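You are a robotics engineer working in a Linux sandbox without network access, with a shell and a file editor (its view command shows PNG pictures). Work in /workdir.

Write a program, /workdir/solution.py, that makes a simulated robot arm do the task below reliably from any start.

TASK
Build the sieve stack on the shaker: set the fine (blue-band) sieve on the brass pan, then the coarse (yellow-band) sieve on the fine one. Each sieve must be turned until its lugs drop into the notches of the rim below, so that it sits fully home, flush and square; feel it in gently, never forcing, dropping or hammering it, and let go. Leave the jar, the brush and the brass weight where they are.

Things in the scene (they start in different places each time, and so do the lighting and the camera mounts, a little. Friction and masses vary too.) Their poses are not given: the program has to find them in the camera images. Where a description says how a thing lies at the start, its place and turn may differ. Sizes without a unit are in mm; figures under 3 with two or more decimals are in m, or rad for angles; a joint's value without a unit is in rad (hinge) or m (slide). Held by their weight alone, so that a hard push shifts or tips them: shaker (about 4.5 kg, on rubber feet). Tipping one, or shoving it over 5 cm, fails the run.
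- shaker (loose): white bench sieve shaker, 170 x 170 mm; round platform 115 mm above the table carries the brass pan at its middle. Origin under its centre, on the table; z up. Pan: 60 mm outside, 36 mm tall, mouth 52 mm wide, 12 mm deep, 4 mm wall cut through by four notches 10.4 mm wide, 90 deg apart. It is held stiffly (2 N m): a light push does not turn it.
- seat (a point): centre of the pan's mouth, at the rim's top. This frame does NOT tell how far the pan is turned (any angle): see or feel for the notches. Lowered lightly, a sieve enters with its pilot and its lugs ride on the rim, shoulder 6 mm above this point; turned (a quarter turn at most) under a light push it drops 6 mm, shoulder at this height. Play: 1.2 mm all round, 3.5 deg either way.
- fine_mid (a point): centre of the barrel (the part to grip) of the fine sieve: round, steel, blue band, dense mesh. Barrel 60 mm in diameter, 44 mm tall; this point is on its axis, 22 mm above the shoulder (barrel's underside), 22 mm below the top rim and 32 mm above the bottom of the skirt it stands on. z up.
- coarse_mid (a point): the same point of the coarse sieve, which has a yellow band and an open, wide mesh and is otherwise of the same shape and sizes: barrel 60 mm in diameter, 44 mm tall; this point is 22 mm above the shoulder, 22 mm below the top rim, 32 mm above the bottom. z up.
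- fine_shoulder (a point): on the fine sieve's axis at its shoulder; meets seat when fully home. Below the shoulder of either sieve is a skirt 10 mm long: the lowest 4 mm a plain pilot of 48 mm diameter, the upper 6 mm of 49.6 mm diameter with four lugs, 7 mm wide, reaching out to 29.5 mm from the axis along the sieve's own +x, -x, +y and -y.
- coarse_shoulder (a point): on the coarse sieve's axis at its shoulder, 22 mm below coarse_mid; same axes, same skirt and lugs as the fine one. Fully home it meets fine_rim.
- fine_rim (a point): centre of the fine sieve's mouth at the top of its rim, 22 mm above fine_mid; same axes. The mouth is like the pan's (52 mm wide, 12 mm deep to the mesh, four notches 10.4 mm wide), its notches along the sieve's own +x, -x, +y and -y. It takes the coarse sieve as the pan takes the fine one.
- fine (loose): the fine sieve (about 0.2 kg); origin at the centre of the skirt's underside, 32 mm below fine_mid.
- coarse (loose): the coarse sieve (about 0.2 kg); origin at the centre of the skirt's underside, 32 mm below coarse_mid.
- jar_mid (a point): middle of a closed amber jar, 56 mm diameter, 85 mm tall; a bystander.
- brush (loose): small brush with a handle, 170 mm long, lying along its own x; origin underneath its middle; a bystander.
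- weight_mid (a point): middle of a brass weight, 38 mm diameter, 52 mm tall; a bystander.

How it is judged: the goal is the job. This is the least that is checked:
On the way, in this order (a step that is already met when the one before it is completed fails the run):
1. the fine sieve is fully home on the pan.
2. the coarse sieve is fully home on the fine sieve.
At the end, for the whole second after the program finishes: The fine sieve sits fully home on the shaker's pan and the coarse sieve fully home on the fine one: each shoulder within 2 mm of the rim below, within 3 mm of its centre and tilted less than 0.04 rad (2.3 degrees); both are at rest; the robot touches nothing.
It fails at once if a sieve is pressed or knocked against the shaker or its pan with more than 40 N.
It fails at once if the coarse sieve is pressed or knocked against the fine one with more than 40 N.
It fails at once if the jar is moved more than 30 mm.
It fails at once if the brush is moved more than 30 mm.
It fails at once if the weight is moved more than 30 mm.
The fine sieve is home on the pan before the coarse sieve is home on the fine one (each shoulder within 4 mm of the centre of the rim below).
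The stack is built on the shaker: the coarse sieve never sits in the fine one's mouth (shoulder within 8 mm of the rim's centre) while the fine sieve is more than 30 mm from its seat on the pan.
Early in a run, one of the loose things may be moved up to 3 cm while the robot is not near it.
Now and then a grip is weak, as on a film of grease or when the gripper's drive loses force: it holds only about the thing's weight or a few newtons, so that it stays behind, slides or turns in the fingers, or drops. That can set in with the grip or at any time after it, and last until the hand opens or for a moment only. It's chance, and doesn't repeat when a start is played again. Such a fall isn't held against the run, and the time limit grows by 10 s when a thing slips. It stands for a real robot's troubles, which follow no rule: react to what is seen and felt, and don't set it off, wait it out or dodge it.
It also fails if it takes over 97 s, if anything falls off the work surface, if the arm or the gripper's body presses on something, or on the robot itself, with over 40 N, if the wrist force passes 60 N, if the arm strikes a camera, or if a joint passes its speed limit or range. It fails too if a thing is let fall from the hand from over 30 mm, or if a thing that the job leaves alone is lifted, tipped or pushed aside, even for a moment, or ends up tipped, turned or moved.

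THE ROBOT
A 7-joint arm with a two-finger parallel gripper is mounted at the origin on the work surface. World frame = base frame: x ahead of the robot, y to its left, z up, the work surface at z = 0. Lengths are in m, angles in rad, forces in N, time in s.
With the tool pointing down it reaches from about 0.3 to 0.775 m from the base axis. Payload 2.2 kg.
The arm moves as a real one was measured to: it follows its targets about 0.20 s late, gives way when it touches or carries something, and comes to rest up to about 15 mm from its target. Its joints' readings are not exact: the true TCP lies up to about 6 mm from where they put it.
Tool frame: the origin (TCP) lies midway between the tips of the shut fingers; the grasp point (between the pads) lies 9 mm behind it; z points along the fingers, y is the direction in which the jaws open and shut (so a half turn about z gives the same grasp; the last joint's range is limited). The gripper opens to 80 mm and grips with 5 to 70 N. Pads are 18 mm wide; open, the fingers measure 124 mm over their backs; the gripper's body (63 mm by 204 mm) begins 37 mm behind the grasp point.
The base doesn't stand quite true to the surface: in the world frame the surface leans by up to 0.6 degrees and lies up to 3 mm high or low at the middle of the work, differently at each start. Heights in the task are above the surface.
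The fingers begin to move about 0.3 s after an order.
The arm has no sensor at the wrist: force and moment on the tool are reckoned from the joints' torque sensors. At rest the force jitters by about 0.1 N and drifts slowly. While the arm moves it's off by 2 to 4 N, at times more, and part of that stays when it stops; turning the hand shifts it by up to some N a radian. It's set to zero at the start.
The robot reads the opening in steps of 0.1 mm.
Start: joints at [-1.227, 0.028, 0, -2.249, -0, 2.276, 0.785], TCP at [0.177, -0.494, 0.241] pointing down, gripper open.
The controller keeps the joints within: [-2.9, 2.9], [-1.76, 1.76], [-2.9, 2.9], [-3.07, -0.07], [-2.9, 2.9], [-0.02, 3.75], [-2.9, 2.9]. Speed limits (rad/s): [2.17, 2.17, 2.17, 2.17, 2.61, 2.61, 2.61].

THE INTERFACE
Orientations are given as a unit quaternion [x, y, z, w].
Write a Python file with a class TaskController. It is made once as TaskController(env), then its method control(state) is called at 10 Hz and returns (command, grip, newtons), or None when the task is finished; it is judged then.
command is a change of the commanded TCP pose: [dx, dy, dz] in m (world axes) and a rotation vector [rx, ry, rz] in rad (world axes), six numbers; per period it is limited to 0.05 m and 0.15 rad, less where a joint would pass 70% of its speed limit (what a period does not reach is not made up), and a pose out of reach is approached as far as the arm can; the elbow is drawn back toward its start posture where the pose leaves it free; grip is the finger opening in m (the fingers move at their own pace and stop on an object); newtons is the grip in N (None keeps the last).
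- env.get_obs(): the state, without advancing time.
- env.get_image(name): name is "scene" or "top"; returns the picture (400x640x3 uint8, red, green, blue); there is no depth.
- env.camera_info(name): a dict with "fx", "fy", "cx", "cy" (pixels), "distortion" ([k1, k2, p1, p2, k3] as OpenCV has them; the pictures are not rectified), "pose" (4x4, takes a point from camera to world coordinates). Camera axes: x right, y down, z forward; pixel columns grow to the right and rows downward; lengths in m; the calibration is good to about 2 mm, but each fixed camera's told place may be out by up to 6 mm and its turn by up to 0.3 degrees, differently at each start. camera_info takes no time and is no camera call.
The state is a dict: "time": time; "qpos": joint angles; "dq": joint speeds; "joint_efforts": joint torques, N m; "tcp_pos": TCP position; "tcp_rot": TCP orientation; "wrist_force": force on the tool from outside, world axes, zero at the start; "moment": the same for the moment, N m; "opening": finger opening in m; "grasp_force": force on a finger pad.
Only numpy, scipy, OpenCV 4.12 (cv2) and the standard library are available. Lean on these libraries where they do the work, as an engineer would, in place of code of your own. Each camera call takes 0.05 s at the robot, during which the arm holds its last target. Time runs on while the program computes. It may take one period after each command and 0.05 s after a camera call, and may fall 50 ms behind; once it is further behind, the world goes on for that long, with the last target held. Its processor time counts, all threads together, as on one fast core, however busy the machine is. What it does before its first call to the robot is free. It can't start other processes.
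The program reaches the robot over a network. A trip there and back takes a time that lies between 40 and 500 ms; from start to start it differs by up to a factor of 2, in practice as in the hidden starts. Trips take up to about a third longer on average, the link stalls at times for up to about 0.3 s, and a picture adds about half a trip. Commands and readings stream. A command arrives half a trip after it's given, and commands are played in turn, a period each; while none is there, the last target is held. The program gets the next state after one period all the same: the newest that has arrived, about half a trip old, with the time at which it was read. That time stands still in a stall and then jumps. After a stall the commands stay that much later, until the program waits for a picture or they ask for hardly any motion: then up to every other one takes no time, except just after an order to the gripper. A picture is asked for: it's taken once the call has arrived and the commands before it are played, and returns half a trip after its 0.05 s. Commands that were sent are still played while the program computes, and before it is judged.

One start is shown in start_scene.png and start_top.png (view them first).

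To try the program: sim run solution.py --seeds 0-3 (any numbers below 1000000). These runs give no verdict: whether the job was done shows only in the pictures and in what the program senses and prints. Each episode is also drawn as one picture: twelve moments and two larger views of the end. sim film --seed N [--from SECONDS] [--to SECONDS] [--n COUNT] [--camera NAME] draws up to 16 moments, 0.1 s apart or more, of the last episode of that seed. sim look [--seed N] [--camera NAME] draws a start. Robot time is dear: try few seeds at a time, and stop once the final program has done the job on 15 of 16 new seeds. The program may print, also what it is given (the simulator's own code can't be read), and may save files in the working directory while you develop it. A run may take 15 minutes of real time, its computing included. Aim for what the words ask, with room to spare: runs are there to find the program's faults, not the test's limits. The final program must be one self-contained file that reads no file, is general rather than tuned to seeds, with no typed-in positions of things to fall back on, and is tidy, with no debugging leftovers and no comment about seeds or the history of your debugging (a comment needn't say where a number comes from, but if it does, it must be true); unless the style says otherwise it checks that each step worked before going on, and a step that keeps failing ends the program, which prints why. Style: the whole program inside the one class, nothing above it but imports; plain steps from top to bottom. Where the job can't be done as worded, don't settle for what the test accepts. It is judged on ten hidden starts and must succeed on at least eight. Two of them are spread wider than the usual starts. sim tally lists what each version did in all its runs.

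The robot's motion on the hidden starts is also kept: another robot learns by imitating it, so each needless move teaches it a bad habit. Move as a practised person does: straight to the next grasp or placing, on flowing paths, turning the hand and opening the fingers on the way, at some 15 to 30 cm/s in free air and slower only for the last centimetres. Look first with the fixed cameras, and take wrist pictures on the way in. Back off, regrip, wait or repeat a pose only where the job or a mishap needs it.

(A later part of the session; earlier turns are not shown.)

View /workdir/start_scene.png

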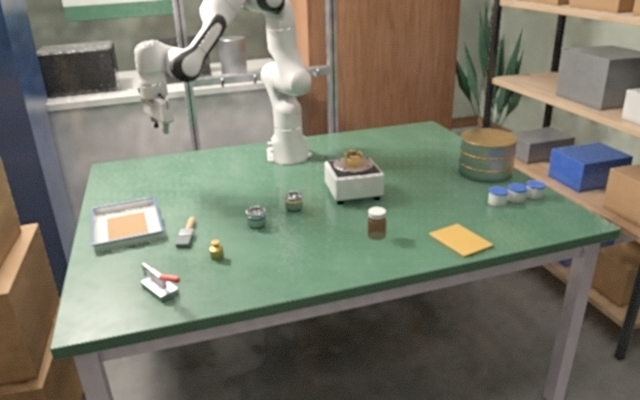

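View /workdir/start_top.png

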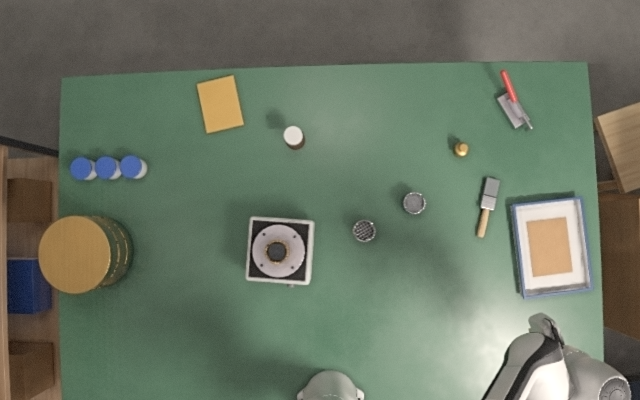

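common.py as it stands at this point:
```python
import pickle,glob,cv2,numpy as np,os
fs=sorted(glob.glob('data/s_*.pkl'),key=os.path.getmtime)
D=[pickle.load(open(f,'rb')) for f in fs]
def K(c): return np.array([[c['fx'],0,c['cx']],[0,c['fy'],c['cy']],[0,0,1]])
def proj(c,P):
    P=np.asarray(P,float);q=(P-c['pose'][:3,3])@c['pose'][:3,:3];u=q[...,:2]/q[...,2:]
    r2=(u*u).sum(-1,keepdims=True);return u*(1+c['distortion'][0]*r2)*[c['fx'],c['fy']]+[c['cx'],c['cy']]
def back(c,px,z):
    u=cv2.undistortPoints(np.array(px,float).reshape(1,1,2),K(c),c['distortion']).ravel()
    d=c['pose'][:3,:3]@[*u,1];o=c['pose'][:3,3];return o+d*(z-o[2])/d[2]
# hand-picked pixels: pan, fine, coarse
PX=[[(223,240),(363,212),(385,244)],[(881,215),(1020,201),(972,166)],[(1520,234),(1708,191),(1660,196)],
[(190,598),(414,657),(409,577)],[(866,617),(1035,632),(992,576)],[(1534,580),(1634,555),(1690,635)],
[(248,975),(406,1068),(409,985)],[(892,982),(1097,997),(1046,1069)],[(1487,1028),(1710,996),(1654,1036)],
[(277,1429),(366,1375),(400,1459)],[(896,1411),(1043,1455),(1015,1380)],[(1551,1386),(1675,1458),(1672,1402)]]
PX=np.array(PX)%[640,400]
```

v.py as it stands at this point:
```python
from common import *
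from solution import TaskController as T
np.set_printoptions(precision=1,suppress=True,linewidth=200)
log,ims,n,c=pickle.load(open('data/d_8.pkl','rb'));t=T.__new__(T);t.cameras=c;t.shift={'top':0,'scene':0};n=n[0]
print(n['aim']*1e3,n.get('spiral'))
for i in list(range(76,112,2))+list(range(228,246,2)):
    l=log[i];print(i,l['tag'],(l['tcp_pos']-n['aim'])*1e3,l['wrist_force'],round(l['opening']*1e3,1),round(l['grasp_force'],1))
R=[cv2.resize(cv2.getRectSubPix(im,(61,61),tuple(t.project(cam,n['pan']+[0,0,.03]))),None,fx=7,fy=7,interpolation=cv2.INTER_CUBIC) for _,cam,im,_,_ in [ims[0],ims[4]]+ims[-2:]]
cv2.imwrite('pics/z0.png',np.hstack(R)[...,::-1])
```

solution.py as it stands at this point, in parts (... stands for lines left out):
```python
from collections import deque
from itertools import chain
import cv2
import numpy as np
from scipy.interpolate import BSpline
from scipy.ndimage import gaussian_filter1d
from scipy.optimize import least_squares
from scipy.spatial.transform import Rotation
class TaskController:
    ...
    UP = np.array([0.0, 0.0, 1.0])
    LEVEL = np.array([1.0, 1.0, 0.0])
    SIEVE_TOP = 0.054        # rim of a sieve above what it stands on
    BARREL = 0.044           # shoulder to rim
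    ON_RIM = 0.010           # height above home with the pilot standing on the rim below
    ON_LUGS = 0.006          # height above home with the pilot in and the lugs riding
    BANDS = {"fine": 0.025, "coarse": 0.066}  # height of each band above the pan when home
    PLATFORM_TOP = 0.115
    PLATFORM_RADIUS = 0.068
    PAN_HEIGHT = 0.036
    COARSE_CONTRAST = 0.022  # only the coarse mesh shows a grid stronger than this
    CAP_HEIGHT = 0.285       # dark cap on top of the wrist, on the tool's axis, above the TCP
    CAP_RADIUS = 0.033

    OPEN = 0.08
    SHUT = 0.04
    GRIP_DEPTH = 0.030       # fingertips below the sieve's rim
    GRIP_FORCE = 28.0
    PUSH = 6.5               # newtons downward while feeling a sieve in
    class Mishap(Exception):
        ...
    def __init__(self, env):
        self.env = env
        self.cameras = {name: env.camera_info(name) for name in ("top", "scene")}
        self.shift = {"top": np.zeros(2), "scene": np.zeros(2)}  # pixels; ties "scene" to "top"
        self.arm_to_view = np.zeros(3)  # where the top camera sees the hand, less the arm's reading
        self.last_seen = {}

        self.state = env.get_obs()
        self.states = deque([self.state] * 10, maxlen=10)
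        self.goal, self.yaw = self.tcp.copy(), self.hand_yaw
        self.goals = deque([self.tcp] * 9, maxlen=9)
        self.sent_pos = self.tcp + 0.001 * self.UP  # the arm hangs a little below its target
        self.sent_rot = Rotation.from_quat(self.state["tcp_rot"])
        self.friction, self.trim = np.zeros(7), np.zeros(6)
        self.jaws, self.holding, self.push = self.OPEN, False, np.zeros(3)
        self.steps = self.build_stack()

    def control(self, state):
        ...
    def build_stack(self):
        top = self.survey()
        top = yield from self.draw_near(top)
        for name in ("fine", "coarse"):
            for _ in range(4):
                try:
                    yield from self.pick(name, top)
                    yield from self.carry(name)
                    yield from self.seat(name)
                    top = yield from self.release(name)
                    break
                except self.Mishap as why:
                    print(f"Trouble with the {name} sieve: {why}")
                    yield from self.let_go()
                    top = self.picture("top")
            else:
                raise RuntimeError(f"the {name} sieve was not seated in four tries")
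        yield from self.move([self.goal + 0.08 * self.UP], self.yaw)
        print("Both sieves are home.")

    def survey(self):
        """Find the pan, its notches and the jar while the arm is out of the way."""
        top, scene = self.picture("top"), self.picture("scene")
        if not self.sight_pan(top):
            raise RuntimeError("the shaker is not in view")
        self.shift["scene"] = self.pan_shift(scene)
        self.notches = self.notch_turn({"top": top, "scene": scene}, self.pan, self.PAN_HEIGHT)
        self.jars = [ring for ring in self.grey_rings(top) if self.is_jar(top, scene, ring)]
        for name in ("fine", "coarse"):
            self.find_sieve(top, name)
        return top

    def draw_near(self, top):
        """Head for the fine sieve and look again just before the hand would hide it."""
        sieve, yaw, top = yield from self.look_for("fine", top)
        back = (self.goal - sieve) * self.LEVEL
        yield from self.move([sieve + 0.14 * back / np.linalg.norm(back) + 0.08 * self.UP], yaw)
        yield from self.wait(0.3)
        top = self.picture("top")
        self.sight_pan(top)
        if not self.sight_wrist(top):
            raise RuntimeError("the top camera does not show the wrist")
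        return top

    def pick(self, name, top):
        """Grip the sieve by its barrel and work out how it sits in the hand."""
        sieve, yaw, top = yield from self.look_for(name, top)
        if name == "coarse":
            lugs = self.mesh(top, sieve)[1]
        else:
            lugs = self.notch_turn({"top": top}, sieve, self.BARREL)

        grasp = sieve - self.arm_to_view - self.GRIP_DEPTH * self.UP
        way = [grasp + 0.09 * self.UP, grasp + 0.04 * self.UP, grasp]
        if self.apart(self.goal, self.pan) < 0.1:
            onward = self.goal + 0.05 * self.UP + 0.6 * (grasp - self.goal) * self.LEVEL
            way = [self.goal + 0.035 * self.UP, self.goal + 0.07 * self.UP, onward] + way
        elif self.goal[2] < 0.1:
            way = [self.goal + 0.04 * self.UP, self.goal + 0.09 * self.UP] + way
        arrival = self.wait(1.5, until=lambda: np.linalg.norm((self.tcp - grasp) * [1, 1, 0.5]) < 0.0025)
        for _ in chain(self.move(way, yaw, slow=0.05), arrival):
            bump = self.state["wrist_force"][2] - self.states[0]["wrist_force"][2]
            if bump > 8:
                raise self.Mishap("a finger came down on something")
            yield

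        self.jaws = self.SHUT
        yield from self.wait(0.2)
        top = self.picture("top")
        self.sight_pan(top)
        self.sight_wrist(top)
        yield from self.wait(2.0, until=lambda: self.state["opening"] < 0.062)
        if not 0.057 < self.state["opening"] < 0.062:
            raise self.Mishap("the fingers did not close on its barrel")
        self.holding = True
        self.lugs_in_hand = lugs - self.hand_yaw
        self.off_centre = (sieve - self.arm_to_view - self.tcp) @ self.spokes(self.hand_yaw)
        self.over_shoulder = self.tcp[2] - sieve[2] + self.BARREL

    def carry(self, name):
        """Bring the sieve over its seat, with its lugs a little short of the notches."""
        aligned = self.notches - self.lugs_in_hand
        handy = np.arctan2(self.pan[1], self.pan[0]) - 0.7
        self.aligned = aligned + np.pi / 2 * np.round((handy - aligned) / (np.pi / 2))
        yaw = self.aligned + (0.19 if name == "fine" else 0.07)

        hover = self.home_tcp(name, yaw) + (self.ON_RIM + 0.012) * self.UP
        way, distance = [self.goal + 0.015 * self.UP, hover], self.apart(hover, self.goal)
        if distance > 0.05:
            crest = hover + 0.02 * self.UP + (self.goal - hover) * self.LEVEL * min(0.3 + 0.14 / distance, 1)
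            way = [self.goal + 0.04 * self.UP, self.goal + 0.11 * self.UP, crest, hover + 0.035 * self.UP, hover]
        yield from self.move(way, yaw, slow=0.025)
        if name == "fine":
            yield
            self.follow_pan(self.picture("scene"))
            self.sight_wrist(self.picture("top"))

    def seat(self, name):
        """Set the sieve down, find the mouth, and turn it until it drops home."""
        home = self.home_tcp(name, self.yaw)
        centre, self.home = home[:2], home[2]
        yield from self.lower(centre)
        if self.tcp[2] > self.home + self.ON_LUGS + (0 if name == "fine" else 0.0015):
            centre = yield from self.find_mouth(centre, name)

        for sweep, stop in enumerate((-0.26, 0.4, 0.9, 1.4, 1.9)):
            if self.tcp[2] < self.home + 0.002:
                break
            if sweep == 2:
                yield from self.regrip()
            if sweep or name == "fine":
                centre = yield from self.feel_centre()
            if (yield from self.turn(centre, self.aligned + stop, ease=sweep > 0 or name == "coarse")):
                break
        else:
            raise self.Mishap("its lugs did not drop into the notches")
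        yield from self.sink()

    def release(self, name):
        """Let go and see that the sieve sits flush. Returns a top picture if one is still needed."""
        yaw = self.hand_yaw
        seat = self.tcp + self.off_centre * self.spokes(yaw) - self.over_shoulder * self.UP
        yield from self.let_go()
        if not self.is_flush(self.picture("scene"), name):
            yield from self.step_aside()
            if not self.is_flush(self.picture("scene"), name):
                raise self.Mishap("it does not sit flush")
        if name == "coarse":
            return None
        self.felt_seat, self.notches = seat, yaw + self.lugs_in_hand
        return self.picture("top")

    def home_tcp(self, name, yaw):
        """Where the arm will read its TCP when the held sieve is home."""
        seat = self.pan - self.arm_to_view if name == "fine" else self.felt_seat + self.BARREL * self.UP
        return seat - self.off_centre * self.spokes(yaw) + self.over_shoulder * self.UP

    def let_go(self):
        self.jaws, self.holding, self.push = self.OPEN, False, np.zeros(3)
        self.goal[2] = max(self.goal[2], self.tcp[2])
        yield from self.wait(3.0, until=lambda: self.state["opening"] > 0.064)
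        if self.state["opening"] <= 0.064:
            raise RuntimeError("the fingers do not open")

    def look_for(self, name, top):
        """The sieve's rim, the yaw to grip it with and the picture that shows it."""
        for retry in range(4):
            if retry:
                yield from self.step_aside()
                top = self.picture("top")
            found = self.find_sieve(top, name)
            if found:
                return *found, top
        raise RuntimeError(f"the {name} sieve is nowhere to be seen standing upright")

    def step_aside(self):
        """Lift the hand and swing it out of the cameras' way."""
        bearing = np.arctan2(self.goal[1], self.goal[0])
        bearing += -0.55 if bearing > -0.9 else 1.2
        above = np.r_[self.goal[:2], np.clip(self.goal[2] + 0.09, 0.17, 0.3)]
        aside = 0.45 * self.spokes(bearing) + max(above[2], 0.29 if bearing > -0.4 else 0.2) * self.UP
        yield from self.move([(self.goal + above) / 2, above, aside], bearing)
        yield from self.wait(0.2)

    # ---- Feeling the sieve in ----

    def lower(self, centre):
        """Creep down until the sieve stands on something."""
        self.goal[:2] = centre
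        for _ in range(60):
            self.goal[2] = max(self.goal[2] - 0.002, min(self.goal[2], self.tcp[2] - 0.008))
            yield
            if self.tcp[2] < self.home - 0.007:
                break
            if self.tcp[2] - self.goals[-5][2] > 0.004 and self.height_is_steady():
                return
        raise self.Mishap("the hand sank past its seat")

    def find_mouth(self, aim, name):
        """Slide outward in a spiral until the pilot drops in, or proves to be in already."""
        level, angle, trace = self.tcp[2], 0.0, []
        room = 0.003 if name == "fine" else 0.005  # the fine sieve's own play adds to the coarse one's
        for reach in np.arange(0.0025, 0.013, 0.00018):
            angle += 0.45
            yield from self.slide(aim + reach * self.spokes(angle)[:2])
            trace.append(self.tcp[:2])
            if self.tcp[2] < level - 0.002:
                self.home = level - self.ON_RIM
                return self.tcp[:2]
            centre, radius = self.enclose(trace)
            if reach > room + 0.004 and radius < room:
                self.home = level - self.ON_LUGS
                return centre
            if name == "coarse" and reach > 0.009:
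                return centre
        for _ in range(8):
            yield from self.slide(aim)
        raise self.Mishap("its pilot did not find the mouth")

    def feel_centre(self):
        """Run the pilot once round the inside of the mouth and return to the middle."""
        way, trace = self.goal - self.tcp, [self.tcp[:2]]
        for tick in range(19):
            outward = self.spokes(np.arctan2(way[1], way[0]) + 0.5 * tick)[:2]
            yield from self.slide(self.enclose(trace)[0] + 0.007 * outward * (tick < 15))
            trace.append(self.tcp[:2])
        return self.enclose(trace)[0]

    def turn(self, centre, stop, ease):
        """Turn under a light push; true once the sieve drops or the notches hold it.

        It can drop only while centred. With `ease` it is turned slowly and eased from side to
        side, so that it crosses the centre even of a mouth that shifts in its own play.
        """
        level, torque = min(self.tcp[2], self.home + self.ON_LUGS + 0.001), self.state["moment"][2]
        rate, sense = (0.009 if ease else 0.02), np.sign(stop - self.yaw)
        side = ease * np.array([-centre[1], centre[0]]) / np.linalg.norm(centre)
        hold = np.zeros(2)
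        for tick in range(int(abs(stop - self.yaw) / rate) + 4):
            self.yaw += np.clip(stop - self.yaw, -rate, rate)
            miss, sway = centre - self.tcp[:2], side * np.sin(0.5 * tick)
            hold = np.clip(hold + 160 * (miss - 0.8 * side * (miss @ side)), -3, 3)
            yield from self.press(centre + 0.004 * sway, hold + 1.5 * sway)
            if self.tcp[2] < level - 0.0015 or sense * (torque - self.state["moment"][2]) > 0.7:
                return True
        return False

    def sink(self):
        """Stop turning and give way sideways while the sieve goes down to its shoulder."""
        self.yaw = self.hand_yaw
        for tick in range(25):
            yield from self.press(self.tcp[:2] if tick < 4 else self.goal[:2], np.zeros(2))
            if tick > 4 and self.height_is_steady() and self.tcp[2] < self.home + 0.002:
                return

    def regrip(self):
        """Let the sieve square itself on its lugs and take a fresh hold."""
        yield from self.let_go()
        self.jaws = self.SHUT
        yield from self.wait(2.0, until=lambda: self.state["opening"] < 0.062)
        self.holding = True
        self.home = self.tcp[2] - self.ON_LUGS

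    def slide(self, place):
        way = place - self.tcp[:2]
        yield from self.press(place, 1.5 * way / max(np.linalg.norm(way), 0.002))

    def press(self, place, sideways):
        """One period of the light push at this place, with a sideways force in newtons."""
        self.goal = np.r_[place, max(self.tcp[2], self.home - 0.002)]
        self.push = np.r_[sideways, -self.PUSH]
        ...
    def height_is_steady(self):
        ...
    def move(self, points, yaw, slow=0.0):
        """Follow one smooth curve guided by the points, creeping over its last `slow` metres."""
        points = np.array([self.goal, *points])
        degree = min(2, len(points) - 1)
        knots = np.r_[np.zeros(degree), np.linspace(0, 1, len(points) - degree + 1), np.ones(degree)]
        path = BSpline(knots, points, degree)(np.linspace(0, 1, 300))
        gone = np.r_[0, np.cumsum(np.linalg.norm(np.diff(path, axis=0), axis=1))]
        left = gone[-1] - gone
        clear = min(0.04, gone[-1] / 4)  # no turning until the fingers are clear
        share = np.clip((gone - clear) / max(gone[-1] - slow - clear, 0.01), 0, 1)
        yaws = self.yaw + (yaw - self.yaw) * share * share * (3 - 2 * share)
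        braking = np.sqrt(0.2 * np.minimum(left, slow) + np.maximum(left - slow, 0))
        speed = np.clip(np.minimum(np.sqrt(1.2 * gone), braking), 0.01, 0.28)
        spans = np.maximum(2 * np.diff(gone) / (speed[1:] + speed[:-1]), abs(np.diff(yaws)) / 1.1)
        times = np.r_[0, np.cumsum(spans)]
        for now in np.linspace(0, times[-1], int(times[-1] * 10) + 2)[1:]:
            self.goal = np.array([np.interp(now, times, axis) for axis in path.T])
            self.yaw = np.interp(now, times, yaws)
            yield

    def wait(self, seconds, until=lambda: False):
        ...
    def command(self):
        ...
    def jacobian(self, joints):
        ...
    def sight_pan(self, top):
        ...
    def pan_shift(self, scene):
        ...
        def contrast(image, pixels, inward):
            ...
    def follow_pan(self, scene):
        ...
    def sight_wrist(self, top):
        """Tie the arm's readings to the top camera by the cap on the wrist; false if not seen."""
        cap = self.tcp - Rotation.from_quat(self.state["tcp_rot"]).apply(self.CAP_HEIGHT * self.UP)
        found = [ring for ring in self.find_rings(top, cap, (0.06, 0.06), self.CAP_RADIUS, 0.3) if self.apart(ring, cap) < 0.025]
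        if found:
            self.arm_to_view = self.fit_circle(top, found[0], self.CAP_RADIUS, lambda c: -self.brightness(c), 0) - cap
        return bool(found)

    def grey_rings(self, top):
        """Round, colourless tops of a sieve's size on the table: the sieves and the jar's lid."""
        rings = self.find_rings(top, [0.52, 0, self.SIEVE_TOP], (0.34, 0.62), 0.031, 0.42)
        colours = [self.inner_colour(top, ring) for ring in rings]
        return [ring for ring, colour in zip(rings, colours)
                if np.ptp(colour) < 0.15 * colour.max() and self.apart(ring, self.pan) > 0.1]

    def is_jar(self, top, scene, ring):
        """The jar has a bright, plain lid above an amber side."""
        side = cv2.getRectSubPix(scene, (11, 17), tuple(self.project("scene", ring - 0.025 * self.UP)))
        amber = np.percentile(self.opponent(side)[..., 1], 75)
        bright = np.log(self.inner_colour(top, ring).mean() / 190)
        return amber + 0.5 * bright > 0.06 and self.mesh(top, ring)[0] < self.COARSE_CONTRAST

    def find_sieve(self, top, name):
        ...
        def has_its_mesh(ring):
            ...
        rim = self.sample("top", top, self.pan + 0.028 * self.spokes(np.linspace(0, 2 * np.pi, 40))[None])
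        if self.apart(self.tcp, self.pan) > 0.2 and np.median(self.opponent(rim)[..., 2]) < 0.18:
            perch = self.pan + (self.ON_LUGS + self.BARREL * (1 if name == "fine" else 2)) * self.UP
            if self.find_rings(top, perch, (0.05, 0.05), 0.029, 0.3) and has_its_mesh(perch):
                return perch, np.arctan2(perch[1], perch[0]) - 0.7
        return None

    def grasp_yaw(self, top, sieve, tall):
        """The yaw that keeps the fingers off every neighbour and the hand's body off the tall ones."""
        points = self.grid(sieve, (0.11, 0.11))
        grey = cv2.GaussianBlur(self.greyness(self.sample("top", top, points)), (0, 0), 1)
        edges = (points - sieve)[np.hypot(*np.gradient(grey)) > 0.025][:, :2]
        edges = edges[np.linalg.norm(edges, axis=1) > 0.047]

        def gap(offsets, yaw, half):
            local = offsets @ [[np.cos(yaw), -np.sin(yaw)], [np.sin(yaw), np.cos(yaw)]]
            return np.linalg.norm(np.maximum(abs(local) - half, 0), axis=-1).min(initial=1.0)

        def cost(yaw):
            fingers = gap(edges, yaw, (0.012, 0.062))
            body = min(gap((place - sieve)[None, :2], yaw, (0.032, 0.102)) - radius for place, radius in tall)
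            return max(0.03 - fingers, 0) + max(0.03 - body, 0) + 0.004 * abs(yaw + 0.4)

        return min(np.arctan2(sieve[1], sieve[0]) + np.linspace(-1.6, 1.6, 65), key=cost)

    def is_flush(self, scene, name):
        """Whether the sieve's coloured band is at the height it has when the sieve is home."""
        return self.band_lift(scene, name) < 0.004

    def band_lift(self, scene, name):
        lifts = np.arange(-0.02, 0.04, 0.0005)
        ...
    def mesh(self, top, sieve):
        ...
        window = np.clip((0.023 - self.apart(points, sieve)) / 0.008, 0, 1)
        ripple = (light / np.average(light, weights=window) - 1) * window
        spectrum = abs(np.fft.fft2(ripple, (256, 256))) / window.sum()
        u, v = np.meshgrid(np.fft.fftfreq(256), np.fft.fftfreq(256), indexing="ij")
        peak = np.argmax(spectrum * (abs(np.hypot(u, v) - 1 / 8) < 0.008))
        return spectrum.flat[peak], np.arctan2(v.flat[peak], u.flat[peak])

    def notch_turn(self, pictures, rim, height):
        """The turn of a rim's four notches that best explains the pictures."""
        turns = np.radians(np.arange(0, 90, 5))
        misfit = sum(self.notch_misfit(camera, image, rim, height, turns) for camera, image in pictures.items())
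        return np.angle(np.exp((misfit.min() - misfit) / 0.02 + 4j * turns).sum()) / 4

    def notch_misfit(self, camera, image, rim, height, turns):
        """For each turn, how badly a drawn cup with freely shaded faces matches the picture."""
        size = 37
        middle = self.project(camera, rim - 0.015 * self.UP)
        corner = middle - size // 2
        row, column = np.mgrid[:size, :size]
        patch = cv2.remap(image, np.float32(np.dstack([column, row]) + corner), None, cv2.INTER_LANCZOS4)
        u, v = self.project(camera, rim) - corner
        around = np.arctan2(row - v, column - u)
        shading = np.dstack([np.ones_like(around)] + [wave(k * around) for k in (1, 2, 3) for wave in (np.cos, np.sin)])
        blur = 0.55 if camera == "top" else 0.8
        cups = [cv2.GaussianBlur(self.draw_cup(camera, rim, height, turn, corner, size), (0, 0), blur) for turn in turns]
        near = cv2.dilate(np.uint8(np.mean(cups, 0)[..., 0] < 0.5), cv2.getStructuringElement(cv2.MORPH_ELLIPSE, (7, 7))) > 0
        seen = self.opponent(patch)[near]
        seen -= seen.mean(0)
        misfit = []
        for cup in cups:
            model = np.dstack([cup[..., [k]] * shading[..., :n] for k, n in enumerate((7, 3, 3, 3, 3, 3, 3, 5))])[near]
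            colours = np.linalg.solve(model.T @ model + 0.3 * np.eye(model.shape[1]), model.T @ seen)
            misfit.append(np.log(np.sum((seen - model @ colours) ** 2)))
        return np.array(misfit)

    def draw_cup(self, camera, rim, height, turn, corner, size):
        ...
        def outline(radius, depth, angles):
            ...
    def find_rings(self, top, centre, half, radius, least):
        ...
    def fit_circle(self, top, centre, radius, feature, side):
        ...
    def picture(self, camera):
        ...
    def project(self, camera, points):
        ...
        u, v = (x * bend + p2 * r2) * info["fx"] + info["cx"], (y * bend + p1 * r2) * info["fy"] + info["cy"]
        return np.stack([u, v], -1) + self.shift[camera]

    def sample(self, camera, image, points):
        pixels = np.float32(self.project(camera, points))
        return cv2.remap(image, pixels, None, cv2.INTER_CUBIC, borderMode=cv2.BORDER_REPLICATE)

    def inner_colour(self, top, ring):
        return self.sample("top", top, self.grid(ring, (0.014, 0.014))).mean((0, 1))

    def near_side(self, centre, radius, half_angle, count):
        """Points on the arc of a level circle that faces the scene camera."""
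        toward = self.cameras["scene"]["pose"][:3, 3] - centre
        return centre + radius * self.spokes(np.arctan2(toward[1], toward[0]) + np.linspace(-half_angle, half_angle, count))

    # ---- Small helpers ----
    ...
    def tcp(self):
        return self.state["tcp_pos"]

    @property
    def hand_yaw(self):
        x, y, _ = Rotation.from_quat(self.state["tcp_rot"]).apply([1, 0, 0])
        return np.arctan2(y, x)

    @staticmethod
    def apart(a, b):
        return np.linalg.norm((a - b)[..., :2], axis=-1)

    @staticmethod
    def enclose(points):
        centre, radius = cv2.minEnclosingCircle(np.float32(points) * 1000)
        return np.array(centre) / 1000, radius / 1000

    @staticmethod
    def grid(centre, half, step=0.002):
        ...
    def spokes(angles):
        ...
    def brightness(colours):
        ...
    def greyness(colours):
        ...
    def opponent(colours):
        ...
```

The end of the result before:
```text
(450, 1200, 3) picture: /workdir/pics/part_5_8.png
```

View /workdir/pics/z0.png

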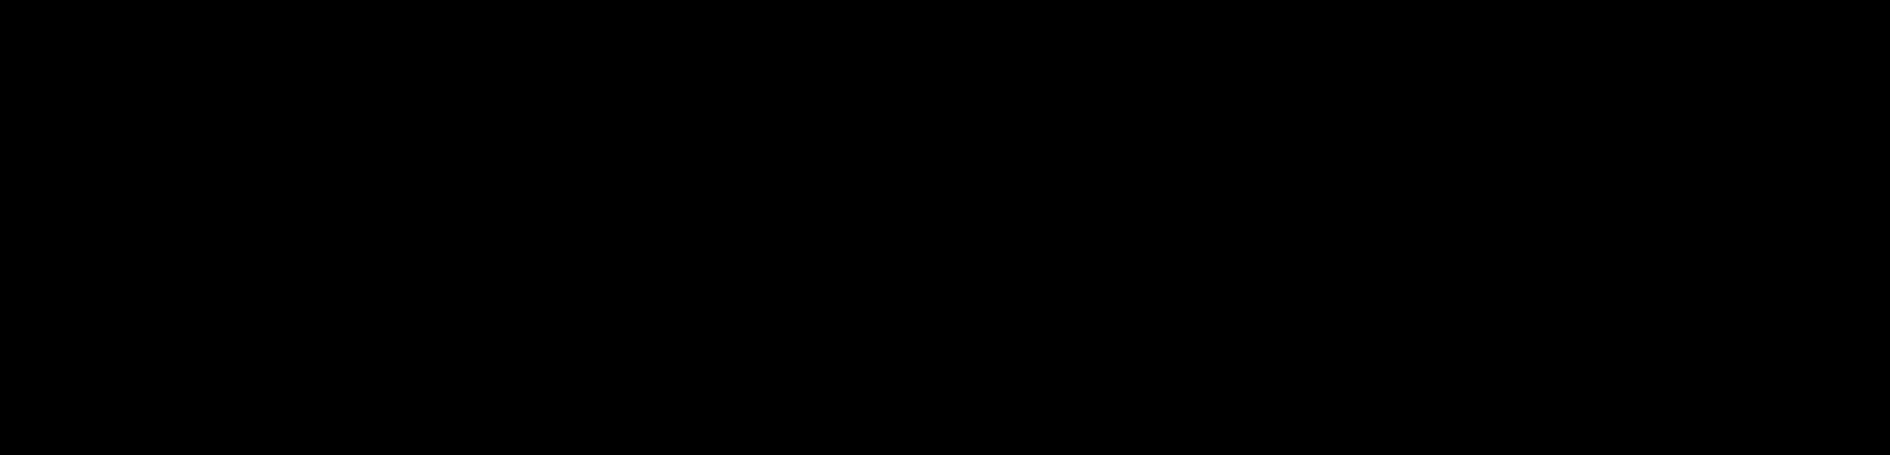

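```bash
cd /workdir; python3 - <<'E'
import cv2,numpy as np,glob
R=[cv2.resize(cv2.imread(p)[170:245,345:395],(300,450),interpolation=cv2.INTER_CUBIC) for p in sorted(glob.glob('pics/part_*_8.png'))]
cv2.imwrite('pics/z0.png',np.hstack(R))
E
```

View /workdir/pics/z0.png

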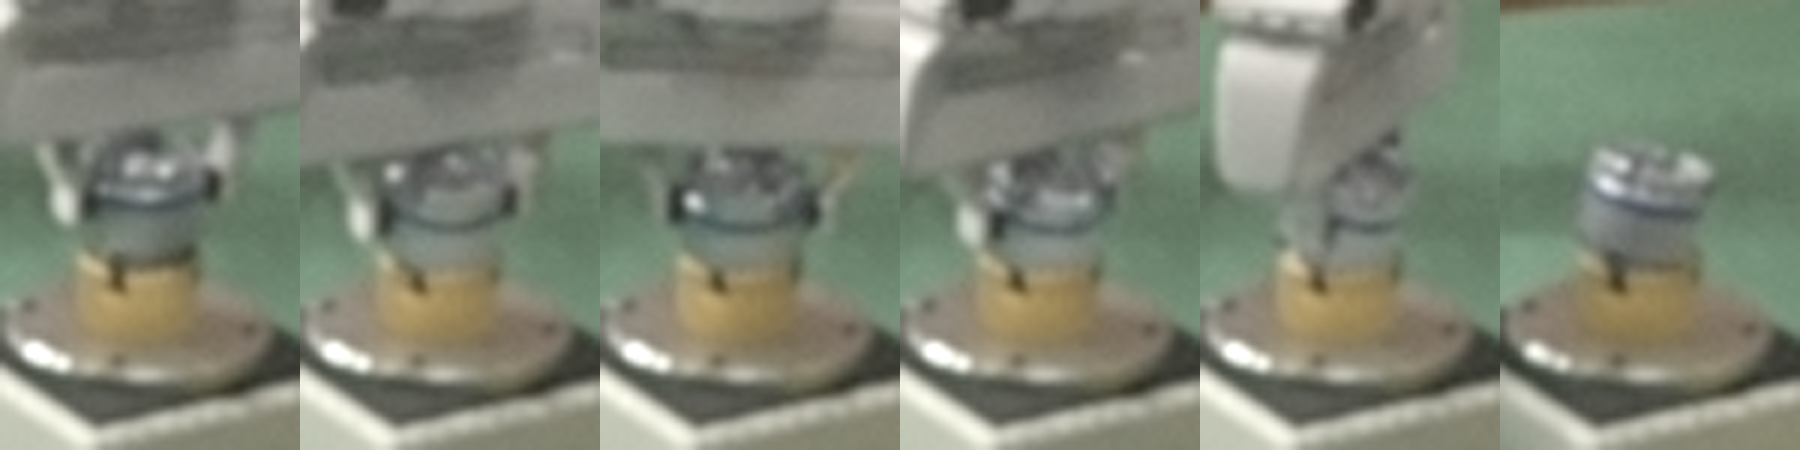

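```bash
cd /workdir; cat > v.py <<'E'
from common import *
import sys
from solution import TaskController as T
from scipy.spatial.transform import Rotation as Ro
np.set_printoptions(precision=2,suppress=True,linewidth=220)
def hy(l):
    x=Ro.from_quat(l['tcp_rot']).apply([1,0,0]);return np.arctan2(x[1],x[0])
tn=np.radians(np.arange(0,90,5))
for f in sys.argv[1:]:
    log,ims,ns,c=pickle.load(open(f,'rb'));t=T.__new__(T);t.cameras=c;t.shift={'top':0,'scene':0};I=[x[2].astype(np.float32) for x in ims]
    t.sight_pan(I[0]);t.shift['scene']=t.pan_shift(I[1]);rings=t.grey_rings(I[0])
    ft=[(np.percentile(t.opponent(cv2.getRectSubPix(I[1],(13,15),tuple(t.project('scene',r-.028*t.UP))))[...,2],10),t.mesh(I[0],r)[0]*10) for r in rings]
    print(f[5:-4],np.array(sorted(ft)).ravel(),end=' ')
    ns=[n for n in ns if 'end' in n]
    if len(ns)!=2: print();continue
    F,C=ns;truth=t.mesh([i for i,x in zip(I,ims) if x[0]=='release' and x[1]=='top'][0],C['sieve'])[1]+hy(C['end'])-hy(C['grasp']);d=hy(F['end'])-hy(F['grasp'])
    s0=t.fit_circle(I[0],rings[np.argmin([x[0] for x in ft])],.031,t.greyness,.006)
    M=[(t.notch_misfit('top',I[0],t.pan,.036,tn)),t.notch_misfit('scene',I[1],t.pan,.036,tn),t.notch_misfit('top',I[0],s0,.044,tn-d),t.notch_misfit('scene',I[1],s0,.044,tn-d),t.notch_misfit('top',I[2],F['sieve'],.044,tn-d)]
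    e=lambda m:'%3.0f(%.2f)'%(np.degrees(np.angle(np.exp((m.min()-m)/.02+4j*(tn-truth)).sum())/4),m.mean()-m.min())
    print(*[e(m) for m in M],'| pan',e(M[0]+M[1]),'fine',e(M[2]+M[4]),e(sum(M[2:])),'all',e(sum(M)))
E
python3 v.py data/c_[0134].pkl data/d_*.pkl
```

```text
c_0 [-0.11  0.05  0.05  0.75  0.27  0.05]   3(0.08)  -1(0.18)   2(0.15) -16(0.07)   1(0.15) | pan   1(0.25) fine   2(0.30)   1(0.29) all   2(0.53)
c_1 [-0.12  0.08  0.05  0.59  0.4   0.05]   3(0.05)   3(0.21)   1(0.11) -27(0.02) -19(0.04) | pan   3(0.26) fine  -4(0.09)  -3(0.09) all   2(0.35)
c_3 [-0.16  0.08  0.09  0.59  0.38  0.05]   3(0.08)   1(0.19)   4(0.17)  -6(0.08)   4(0.18) | pan   2(0.27) fine   5(0.35)   3(0.41) all   2(0.68)
c_4 [-0.05  0.05  0.08  0.56  0.43  0.05]   2(0.05)  -0(0.30)  -2(0.21)   4(0.09)  -2(0.11) | pan   0(0.35) fine  -2(0.32)   1(0.38) all   1(0.73)
d_10 [-0.12  0.04  0.03  0.49  0.25  0.05]  -5(0.05)  -0(0.17)   1(0.13)  -2(0.06)   1(0.13) | pan  -2(0.20) fine   1(0.27)   1(0.32) all   1(0.51)
d_11 [-0.07  0.04  0.05  0.54  0.54  0.05] -10(0.03)   1(0.47)  -3(0.16)   1(0.12)  -1(0.09) | pan   2(0.48) fine   1(0.20)   1(0.32) all   2(0.80)
d_2 [-0.08  0.07  0.08  0.84  0.52  0.06]   1(0.03)  -3(0.55)   2(0.19)   2(0.04) -40(0.04) | pan  -3(0.58) fine   2(0.22)   2(0.22) all  -3(0.77)
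d_5 [-0.16  0.06  0.03  0.34  0.33  0.05]  -0(0.07)   8(0.17)   4(0.12) -15(0.06)   4(0.13) | pan   3(0.23) fine   4(0.25)   4(0.27) all   4(0.50)
d_6 [-0.03  0.07  0.08  0.63  0.36  0.05]   2(0.10)   6(0.24)  -3(0.17)   6(0.09)  -3(0.20) | pan   3(0.35) fine  -3(0.37)  -2(0.41) all   3(0.71)
d_7 [-0.2   0.07  0.08  0.43  0.43  0.04]   2(0.06)  -2(0.22)  -2(0.24)  -3(0.06)  -1(0.19) | pan  -2(0.27) fine  -2(0.42)  -2(0.49) all  -3(0.75)
d_8 [-0.08  0.05  0.02  0.57  0.37  0.05] 
d_9 [-0.12  0.05  0.04  0.83  0.4   0.05]   1(0.04)   6(0.20)   3(0.16)  -3(0.13)   0(0.06) | pan   6(0.23) fine   2(0.21)   1(0.34) all   5(0.52)
```

```bash
cd /workdir; cp solution.py v3.py; cat > ed.py <<'E'
s=open('v3.py').read()
def cut(a,b,new):
    global s
    i=s.index(a);j=s.index(b,i);s=s[:i]+new+s[j:]
def rep(a,b):
    global s
    assert a in s,a
    s=s.replace(a,b)
cut("    COARSE_CONTRAST","    CAP_HEIGHT","    TURNS = np.radians(np.arange(0, 90, 5))   # turns of a rim that are tried against a picture\n")
rep("# dark cap on top of the wrist, on the tool's axis, above the TCP\n","# the dark cap on top of the wrist: above the TCP,\n    CAP_ASIDE = 0.004        # and to the right of the tool's axis\n")
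rep("        self.last_seen = {}\n","")
cut("        for name in (\"fine\", \"coarse\"):\n            for _ in range(4)","        yield from self.move([self.goal + 0.08",'''        for name in ("fine", "coarse"):
            on_stack = False
            for _ in range(5):
                try:
                    if not (on_stack and (yield from self.retake(name))):
                        yield from self.pick(name, top)
                        yield from self.carry(name)
                    yield from self.seat(name)
                    yield from self.release(name)
                    break
                except self.Mishap as why:
                    print(f"Trouble with the {name} sieve: {why}")
                    yield from self.let_go()
                    on_stack = self.apart(self.tcp, self.pan) < 0.04
                finally:
                    top = None
            else:
                raise RuntimeError(f"the {name} sieve was not seated in five tries")
''')
rep('''        top = self.survey()
        top = yield from self.draw_near(top)
''','''        top = yield from self.draw_near(self.survey())
''')
cut("    def survey","    def draw_near",'''    def survey(self):
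        """Find the pan, the sieves and their notches while the arm is out of the way."""
        top, scene = self.picture("top"), self.picture("scene")
        if not self.sight_pan(top):
            raise RuntimeError("the shaker is not in view")
        self.shift["scene"] = self.pan_shift(scene)
        self.places = self.name_rings(top, scene)
        self.first_place = self.find_sieve(top, "fine")[0]
        pictures = (("top", top), ("scene", scene))
        self.seat_misfit = sum(self.notch_misfit(*picture, self.pan, self.PAN_HEIGHT) for picture in pictures)
        self.fine_misfit = sum(self.notch_misfit(*picture, self.first_place, self.BARREL) for picture in pictures)
        return top

''')
rep('''            lugs = self.notch_turn({"top": top}, sieve, self.BARREL)
''','''            unmoved = self.apart(sieve, self.first_place) < 0.004
            self.fine_misfit = unmoved * self.fine_misfit + self.notch_misfit("top", top, sieve, self.BARREL)
            lugs = self.best_turn(self.fine_misfit)
''')
cut("        arrival = self.wait","        self.jaws = self.SHUT\n        yield from self.wait(0.2)","        yield from self.reach_around(way, yaw)\n\n")
cut("        yield from self.wait(2.0, until","        self.lugs_in_hand",'''        if not (yield from self.grip()):
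            raise self.Mishap("the fingers did not close on its barrel")
''')
cut("    def carry","    def home_tcp",'''    def carry(self, name):
        """Bring the sieve over its seat, turning it on the way."""
        yaw = self.entry_yaw(name)
        hover = self.home_tcp(name, yaw) + self.HOVER * self.UP
        back = self.goal - hover
        crest = hover + 0.02 * self.UP + back * self.LEVEL * min(0.3 + 0.14 / np.linalg.norm(back[:2]), 1)
        way = [self.goal + 0.04 * self.UP, self.goal + 0.11 * self.UP, crest, hover + 0.035 * self.UP, hover]
        yield from self.move(way, yaw, slow=0.025)
        if name == "fine":
            yield
            self.follow_pan(self.picture("scene"))
            self.sight_wrist(self.picture("top"))

    def seat(self, name):
        """Set the sieve down, find the mouth, and turn it until it drops home."""
        home = self.home_tcp(name, self.yaw)
        centre, self.home = home[:2], home[2]
        yield from self.lower(centre)

        # Only the coarse sieve's heights are known well enough to tell what it has landed on.
        centred = True
        if name == "fine" or self.tcp[2] > self.home + self.ON_LUGS + 0.0018:
            centre, centred = yield from self.find_mouth(centre, name)
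        elif self.tcp[2] > self.home + self.ON_LUGS - 0.0022:
            self.home = self.tcp[2] - self.ON_LUGS

        for stop in self.aligned + np.array([-0.22, 0.35, 0.9, 1.45]):
            if self.tcp[2] < self.home + 0.004:
                break
            if not centred:
                centre = yield from self.feel_centre()
            if (yield from self.turn(centre, stop)):
                break
            centred = False
        else:
            raise self.Mishap("its lugs did not drop into the notches")
        yield from self.sink()

    def release(self, name):
        """Let go, see that the sieve sits flush, and keep what it taught about the next seat."""
        yaw = self.hand_yaw
        seat = self.tcp + self.off_centre * self.spokes(yaw) - self.over_shoulder * self.UP
        yield from self.let_go()
        if abs(self.band_lift(self.picture("scene"), name, 0.007)) > 0.004:
            yield from self.move([self.goal + 0.07 * self.UP], self.yaw)  # the hand may hide the band
            yield from self.wait(0.2)
            if abs(self.band_lift(self.picture("scene"), name, 0.007)) > 0.0045:
                raise self.Mishap("it does not sit flush")
        if name == "fine":
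            turned = yaw + self.lugs_in_hand - self.best_turn(self.fine_misfit)
            self.seat_misfit += np.interp(self.TURNS - turned, self.TURNS, self.fine_misfit, period=np.pi / 2)
            self.felt_seat = seat

    def retake(self, name):
        """Square a sieve that was left askew on the stack and lift it clear; false if it isn't there.

        Flat pads right a lean only along their own stroke, so they grip twice, a quarter turn apart.
        """
        grasp = self.seat_place(name) + (self.ON_LUGS + self.BARREL - self.GRIP_DEPTH) * self.UP
        if self.tcp[2] < grasp[2] + 0.015:
            grasp[:2] = self.tcp[:2]
        yield from self.reach_around([grasp], self.yaw)
        gripped = yield from self.grip()
        yield from self.let_go()
        if gripped:
            across = self.yaw + np.copysign(np.pi / 2, self.handy_yaw - self.yaw)
            for self.yaw in self.yaw + (across - self.yaw) * self.ease_in_out(np.linspace(0, 1, 19)):
                yield
            gripped = yield from self.grip()
        if not gripped:
            yield from self.let_go()
            return False
        yield from self.move([self.goal + (self.HOVER - self.ON_LUGS) * self.UP], self.yaw)
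        yield from self.move([self.goal + 0.002 * self.UP], self.entry_yaw(name))
        yield from self.wait(0.2)
        lift = self.band_lift(self.picture("scene"), name, self.HOVER)
        self.off_centre, self.over_shoulder = 0.0, self.tcp[2] - lift - self.seat_place(name)[2]
        return True

    def entry_yaw(self, name):
        """The hand's yaw that leaves the lugs just short of the notches."""
        aligned = self.best_turn(self.seat_misfit) - self.lugs_in_hand
        self.aligned = aligned + np.pi / 2 * np.round((self.handy_yaw - aligned) / (np.pi / 2))
        return self.aligned + (0.14 if name == "fine" else 0.08)

    def seat_place(self, name):
        """The centre of the rim that takes this sieve, in the arm's readings."""
        return self.pan - self.arm_to_view if name == "fine" else self.felt_seat + self.BARREL * self.UP

''')
cut("        seat = self.pan - self.arm_to_view if","    def let_go",'''        return self.seat_place(name) - self.off_centre * self.spokes(yaw) + self.over_shoulder * self.UP

    def reach_around(self, way, yaw):
        """Bring the open fingers down beside a sieve, watching that they don't land on anything."""
        arrival = self.wait(1.5, until=lambda: np.linalg.norm((self.tcp - way[-1]) * [1, 1, 0.5]) < 0.0025)
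        for _ in chain(self.move(way, yaw, slow=0.05), arrival):
            if self.state["wrist_force"][2] - self.states[0]["wrist_force"][2] > 8:
                raise self.Mishap("a finger came down on something")
            yield

    def grip(self):
        """Shut the fingers; true if they stop at the width of a barrel."""
        self.jaws = self.SHUT
        yield from self.wait(2.0, until=lambda: self.state["opening"] < 0.0605)
        self.holding = 0.057 < self.state["opening"] < 0.062
        return self.holding

''')
cut("        for retry in range(4):","            found = self.find_sieve",'''        for retry in range(4):
            if retry:
                yield from self.step_aside()
            if retry or top is None:
                top = self.picture("top")
''')
rep("    BANDS =","    HOVER = 0.022            # height above home from which a sieve is lowered by feel\n    BANDS =")
cut("    def find_mouth","    def slide",'''    def find_mouth(self, aim, name):
        """Slide outward in a spiral until the pilot drops in, or proves to be in already.

        Returns a place inside the mouth and whether that is near enough to its centre.
        """
        level, angle, trace = self.tcp[2], 0.0, []
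        room = 0.003 if name == "fine" else 0.005  # the fine sieve's own play adds to the coarse one's
        for reach in np.arange(0.0025, 0.013, 0.00018):
            angle += 0.45
            yield from self.slide(aim + reach * self.spokes(angle)[:2])
            trace.append(self.tcp[:2])
            if self.tcp[2] < level - 0.002:
                on_lugs = level < self.home + self.ON_LUGS + 0.002
                self.home, self.may_be_higher = level - self.ON_RIM, on_lugs
                return self.tcp[:2], name == "coarse"
            centre, radius = self.enclose(trace)
            if reach > room + 0.004 and radius < room:
                self.home = level - self.ON_LUGS
                return centre, True
        for _ in range(8):
            yield from self.slide(aim)
        raise self.Mishap("its pilot did not find the mouth")

    def feel_centre(self):
        """Run the pilot once round the inside of the mouth and return to the middle."""
        way, trace = self.goal - self.tcp, [self.tcp[:2]]
        for tick in range(17):
            if self.tcp[2] < self.home + 0.0035:
                break
            outward = self.spokes(np.arctan2(way[1], way[0]) + 0.5 * tick)[:2]
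            yield from self.slide(self.enclose(trace)[0] + 0.007 * outward * (tick < 14))
            trace.append(self.tcp[:2])
        return self.enclose(trace)[0]

    def turn(self, centre, stop):
        """Turn under a light push; true once the sieve drops or the notches already hold it.

        It can drop only while centred, so it is eased from side to side on the way: that takes
        it across the centre even of a mouth that shifts in its own play.
        """
        rate, sense, torque = 0.01, np.sign(stop - self.yaw), self.state["moment"][2]
        side, hold = np.array([-centre[1], centre[0]]) / np.linalg.norm(centre), np.zeros(2)
        for tick in range(int(abs(stop - self.yaw) / rate) + 4):
            if self.tcp[2] < self.home + 0.004:
                return True
            if sense * (torque - self.state["moment"][2]) > 0.6:
                self.home = self.tcp[2]
                return True
            self.yaw += np.clip(stop - self.yaw, -rate, rate)
            miss, sway = centre - self.tcp[:2], side * np.sin(0.5 * tick)
            hold = np.clip(hold + 160 * (miss - 0.8 * side * (miss @ side)), -3, 3)
            yield from self.press(centre + 0.004 * sway, hold + 1.5 * sway)
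        return False

    def sink(self):
        """Stop turning and give way sideways while the sieve goes down to its shoulder."""
        self.yaw = self.hand_yaw
        for tick in range(35):
            if tick < 4:
                centre = self.tcp[:2]
            stuck = tick > 11  # then a small circle frees it
            yield from self.press(centre + stuck * 0.003 * self.spokes(0.5 * tick)[:2], np.zeros(2))
            if tick > 4 and self.height_is_steady() and self.tcp[2] < self.home + 0.0013:
                break
        if not -0.003 < self.tcp[2] - self.home < 0.002:
            raise self.Mishap("it did not sink by the depth of its lugs")

''')
# a drop seen in the spiral may be the pilot's (4 mm) or, from the lugs, the last 6 mm
rep('''                on_lugs = level < self.home + self.ON_LUGS + 0.002
                self.home, self.may_be_higher = level - self.ON_RIM, on_lugs
''','''                self.home = level - self.ON_RIM
''')
rep('''        if not -0.003 < self.tcp[2] - self.home < 0.002:''','''        if not -0.003 < self.tcp[2] - self.home < 0.002:''')
rep('''        share = np.clip((gone - clear) / max(gone[-1] - slow - clear, 0.01), 0, 1)
        yaws = self.yaw + (yaw - self.yaw) * share * share * (3 - 2 * share)
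''','''        share = np.interp(gone, [clear, max(gone[-1] - slow, 2 * clear)], [0, 1])
        yaws = self.yaw + (yaw - self.yaw) * self.ease_in_out(share)
''')
cut("        colours = [self.inner_colour","    def grasp_yaw",'''        colours = [self.sample("top", top, self.grid(ring, (0.014, 0.014))).mean((0, 1)) for ring in rings]
        return [ring for ring, colour in zip(rings, colours)
                if np.ptp(colour) < 0.15 * colour.max() and self.apart(ring, self.pan) > 0.1]

    def name_rings(self, top, scene):
        """Tell the rings apart: the coarse sieve by its grid, the fine one by its blue band."""
        def yellow(ring):
            side = cv2.getRectSubPix(scene, (13, 15), tuple(self.project("scene", ring - 0.028 * self.UP)))
            return np.percentile(self.opponent(side)[..., 2], 10)

        rings = sorted(self.grey_rings(top), key=lambda ring: self.mesh(top, ring)[0] + 0.15 * min(yellow(ring), 0.05))
        if not rings or self.mesh(top, rings[-1])[0] < 0.015:
            raise RuntimeError("the coarse sieve is not in view")
        coarse = rings.pop()
        rings.sort(key=yellow)
        if not rings or yellow(rings[0]) > 0.12:
            raise RuntimeError("the fine sieve is not in view")
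        return {"coarse": coarse, "fine": rings[0], **dict(enumerate(rings[1:]))}

    def find_sieve(self, top, name):
        """The centre of the sieve's rim and the yaw to grip it with, or None if it isn't seen."""
        others = [place for key, place in self.places.items() if key != name]
        rings = self.grey_rings(top)
        matches = [ring for ring in rings if all(self.apart(ring, other) > 0.045 for other in others)]
        if not matches:
            return None
        ring = self.places[name] = min(matches, key=lambda match: self.apart(match, self.places[name]))
        sieve = self.fit_circle(top, ring, 0.031, self.greyness, 0.006 if name == "fine" else 0.012)
        tall = [(self.pan, 0.12)] + [(other, 0.03) for other in rings + others if other is not ring]
        return sieve, self.grasp_yaw(top, sieve, tall)

''')
rep("            self.felt_seat = seat\n",'            self.felt_seat, self.places["fine"] = seat, self.pan\n')
cut("    def is_flush","    def mesh",'''    def band_lift(self, scene, name, expected):
        """How far the sieve's coloured band stands above the height it has when home."""
        lifts = expected + np.arange(-0.03, 0.03, 0.0005)
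        front = self.near_side(self.pan, 0.03, 0.9, 19) + (self.BANDS[name] + lifts)[:, None, None] * self.UP
        yellow = np.median(self.opponent(self.sample("scene", scene, front))[..., 2], axis=1)
        band = gaussian_filter1d(yellow, 6, order=2) * (1 if name == "fine" else -1)
        return lifts[np.argmax(band * (abs(lifts - expected) < 0.013))]

''')
cut("    def notch_turn","        size = 37",'''    def best_turn(self, misfit):
        return np.angle(np.exp((misfit.min() - misfit) / 0.02 + 4j * self.TURNS).sum()) / 4

    def notch_misfit(self, camera, image, rim, height):
        """For each turn, how badly a drawn notched cup with freely shaded faces matches the picture."""
''')
rep("for turn in turns]","for turn in self.TURNS]")
cut("    def inner_colour","    def near_side","")
rep('''    @staticmethod
    def apart''','''    @property
    def handy_yaw(self):
        """A yaw at the stack that leaves the last joint room and the band in view."""
        return np.arctan2(self.pan[1], self.pan[0]) - 0.7

    @staticmethod
    def ease_in_out(share):
        return share * share * (3 - 2 * share)

    @staticmethod
    def apart''')
open('solution.py','w').write(s)
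E
python3 ed.py; python3 -c "import solution"
```

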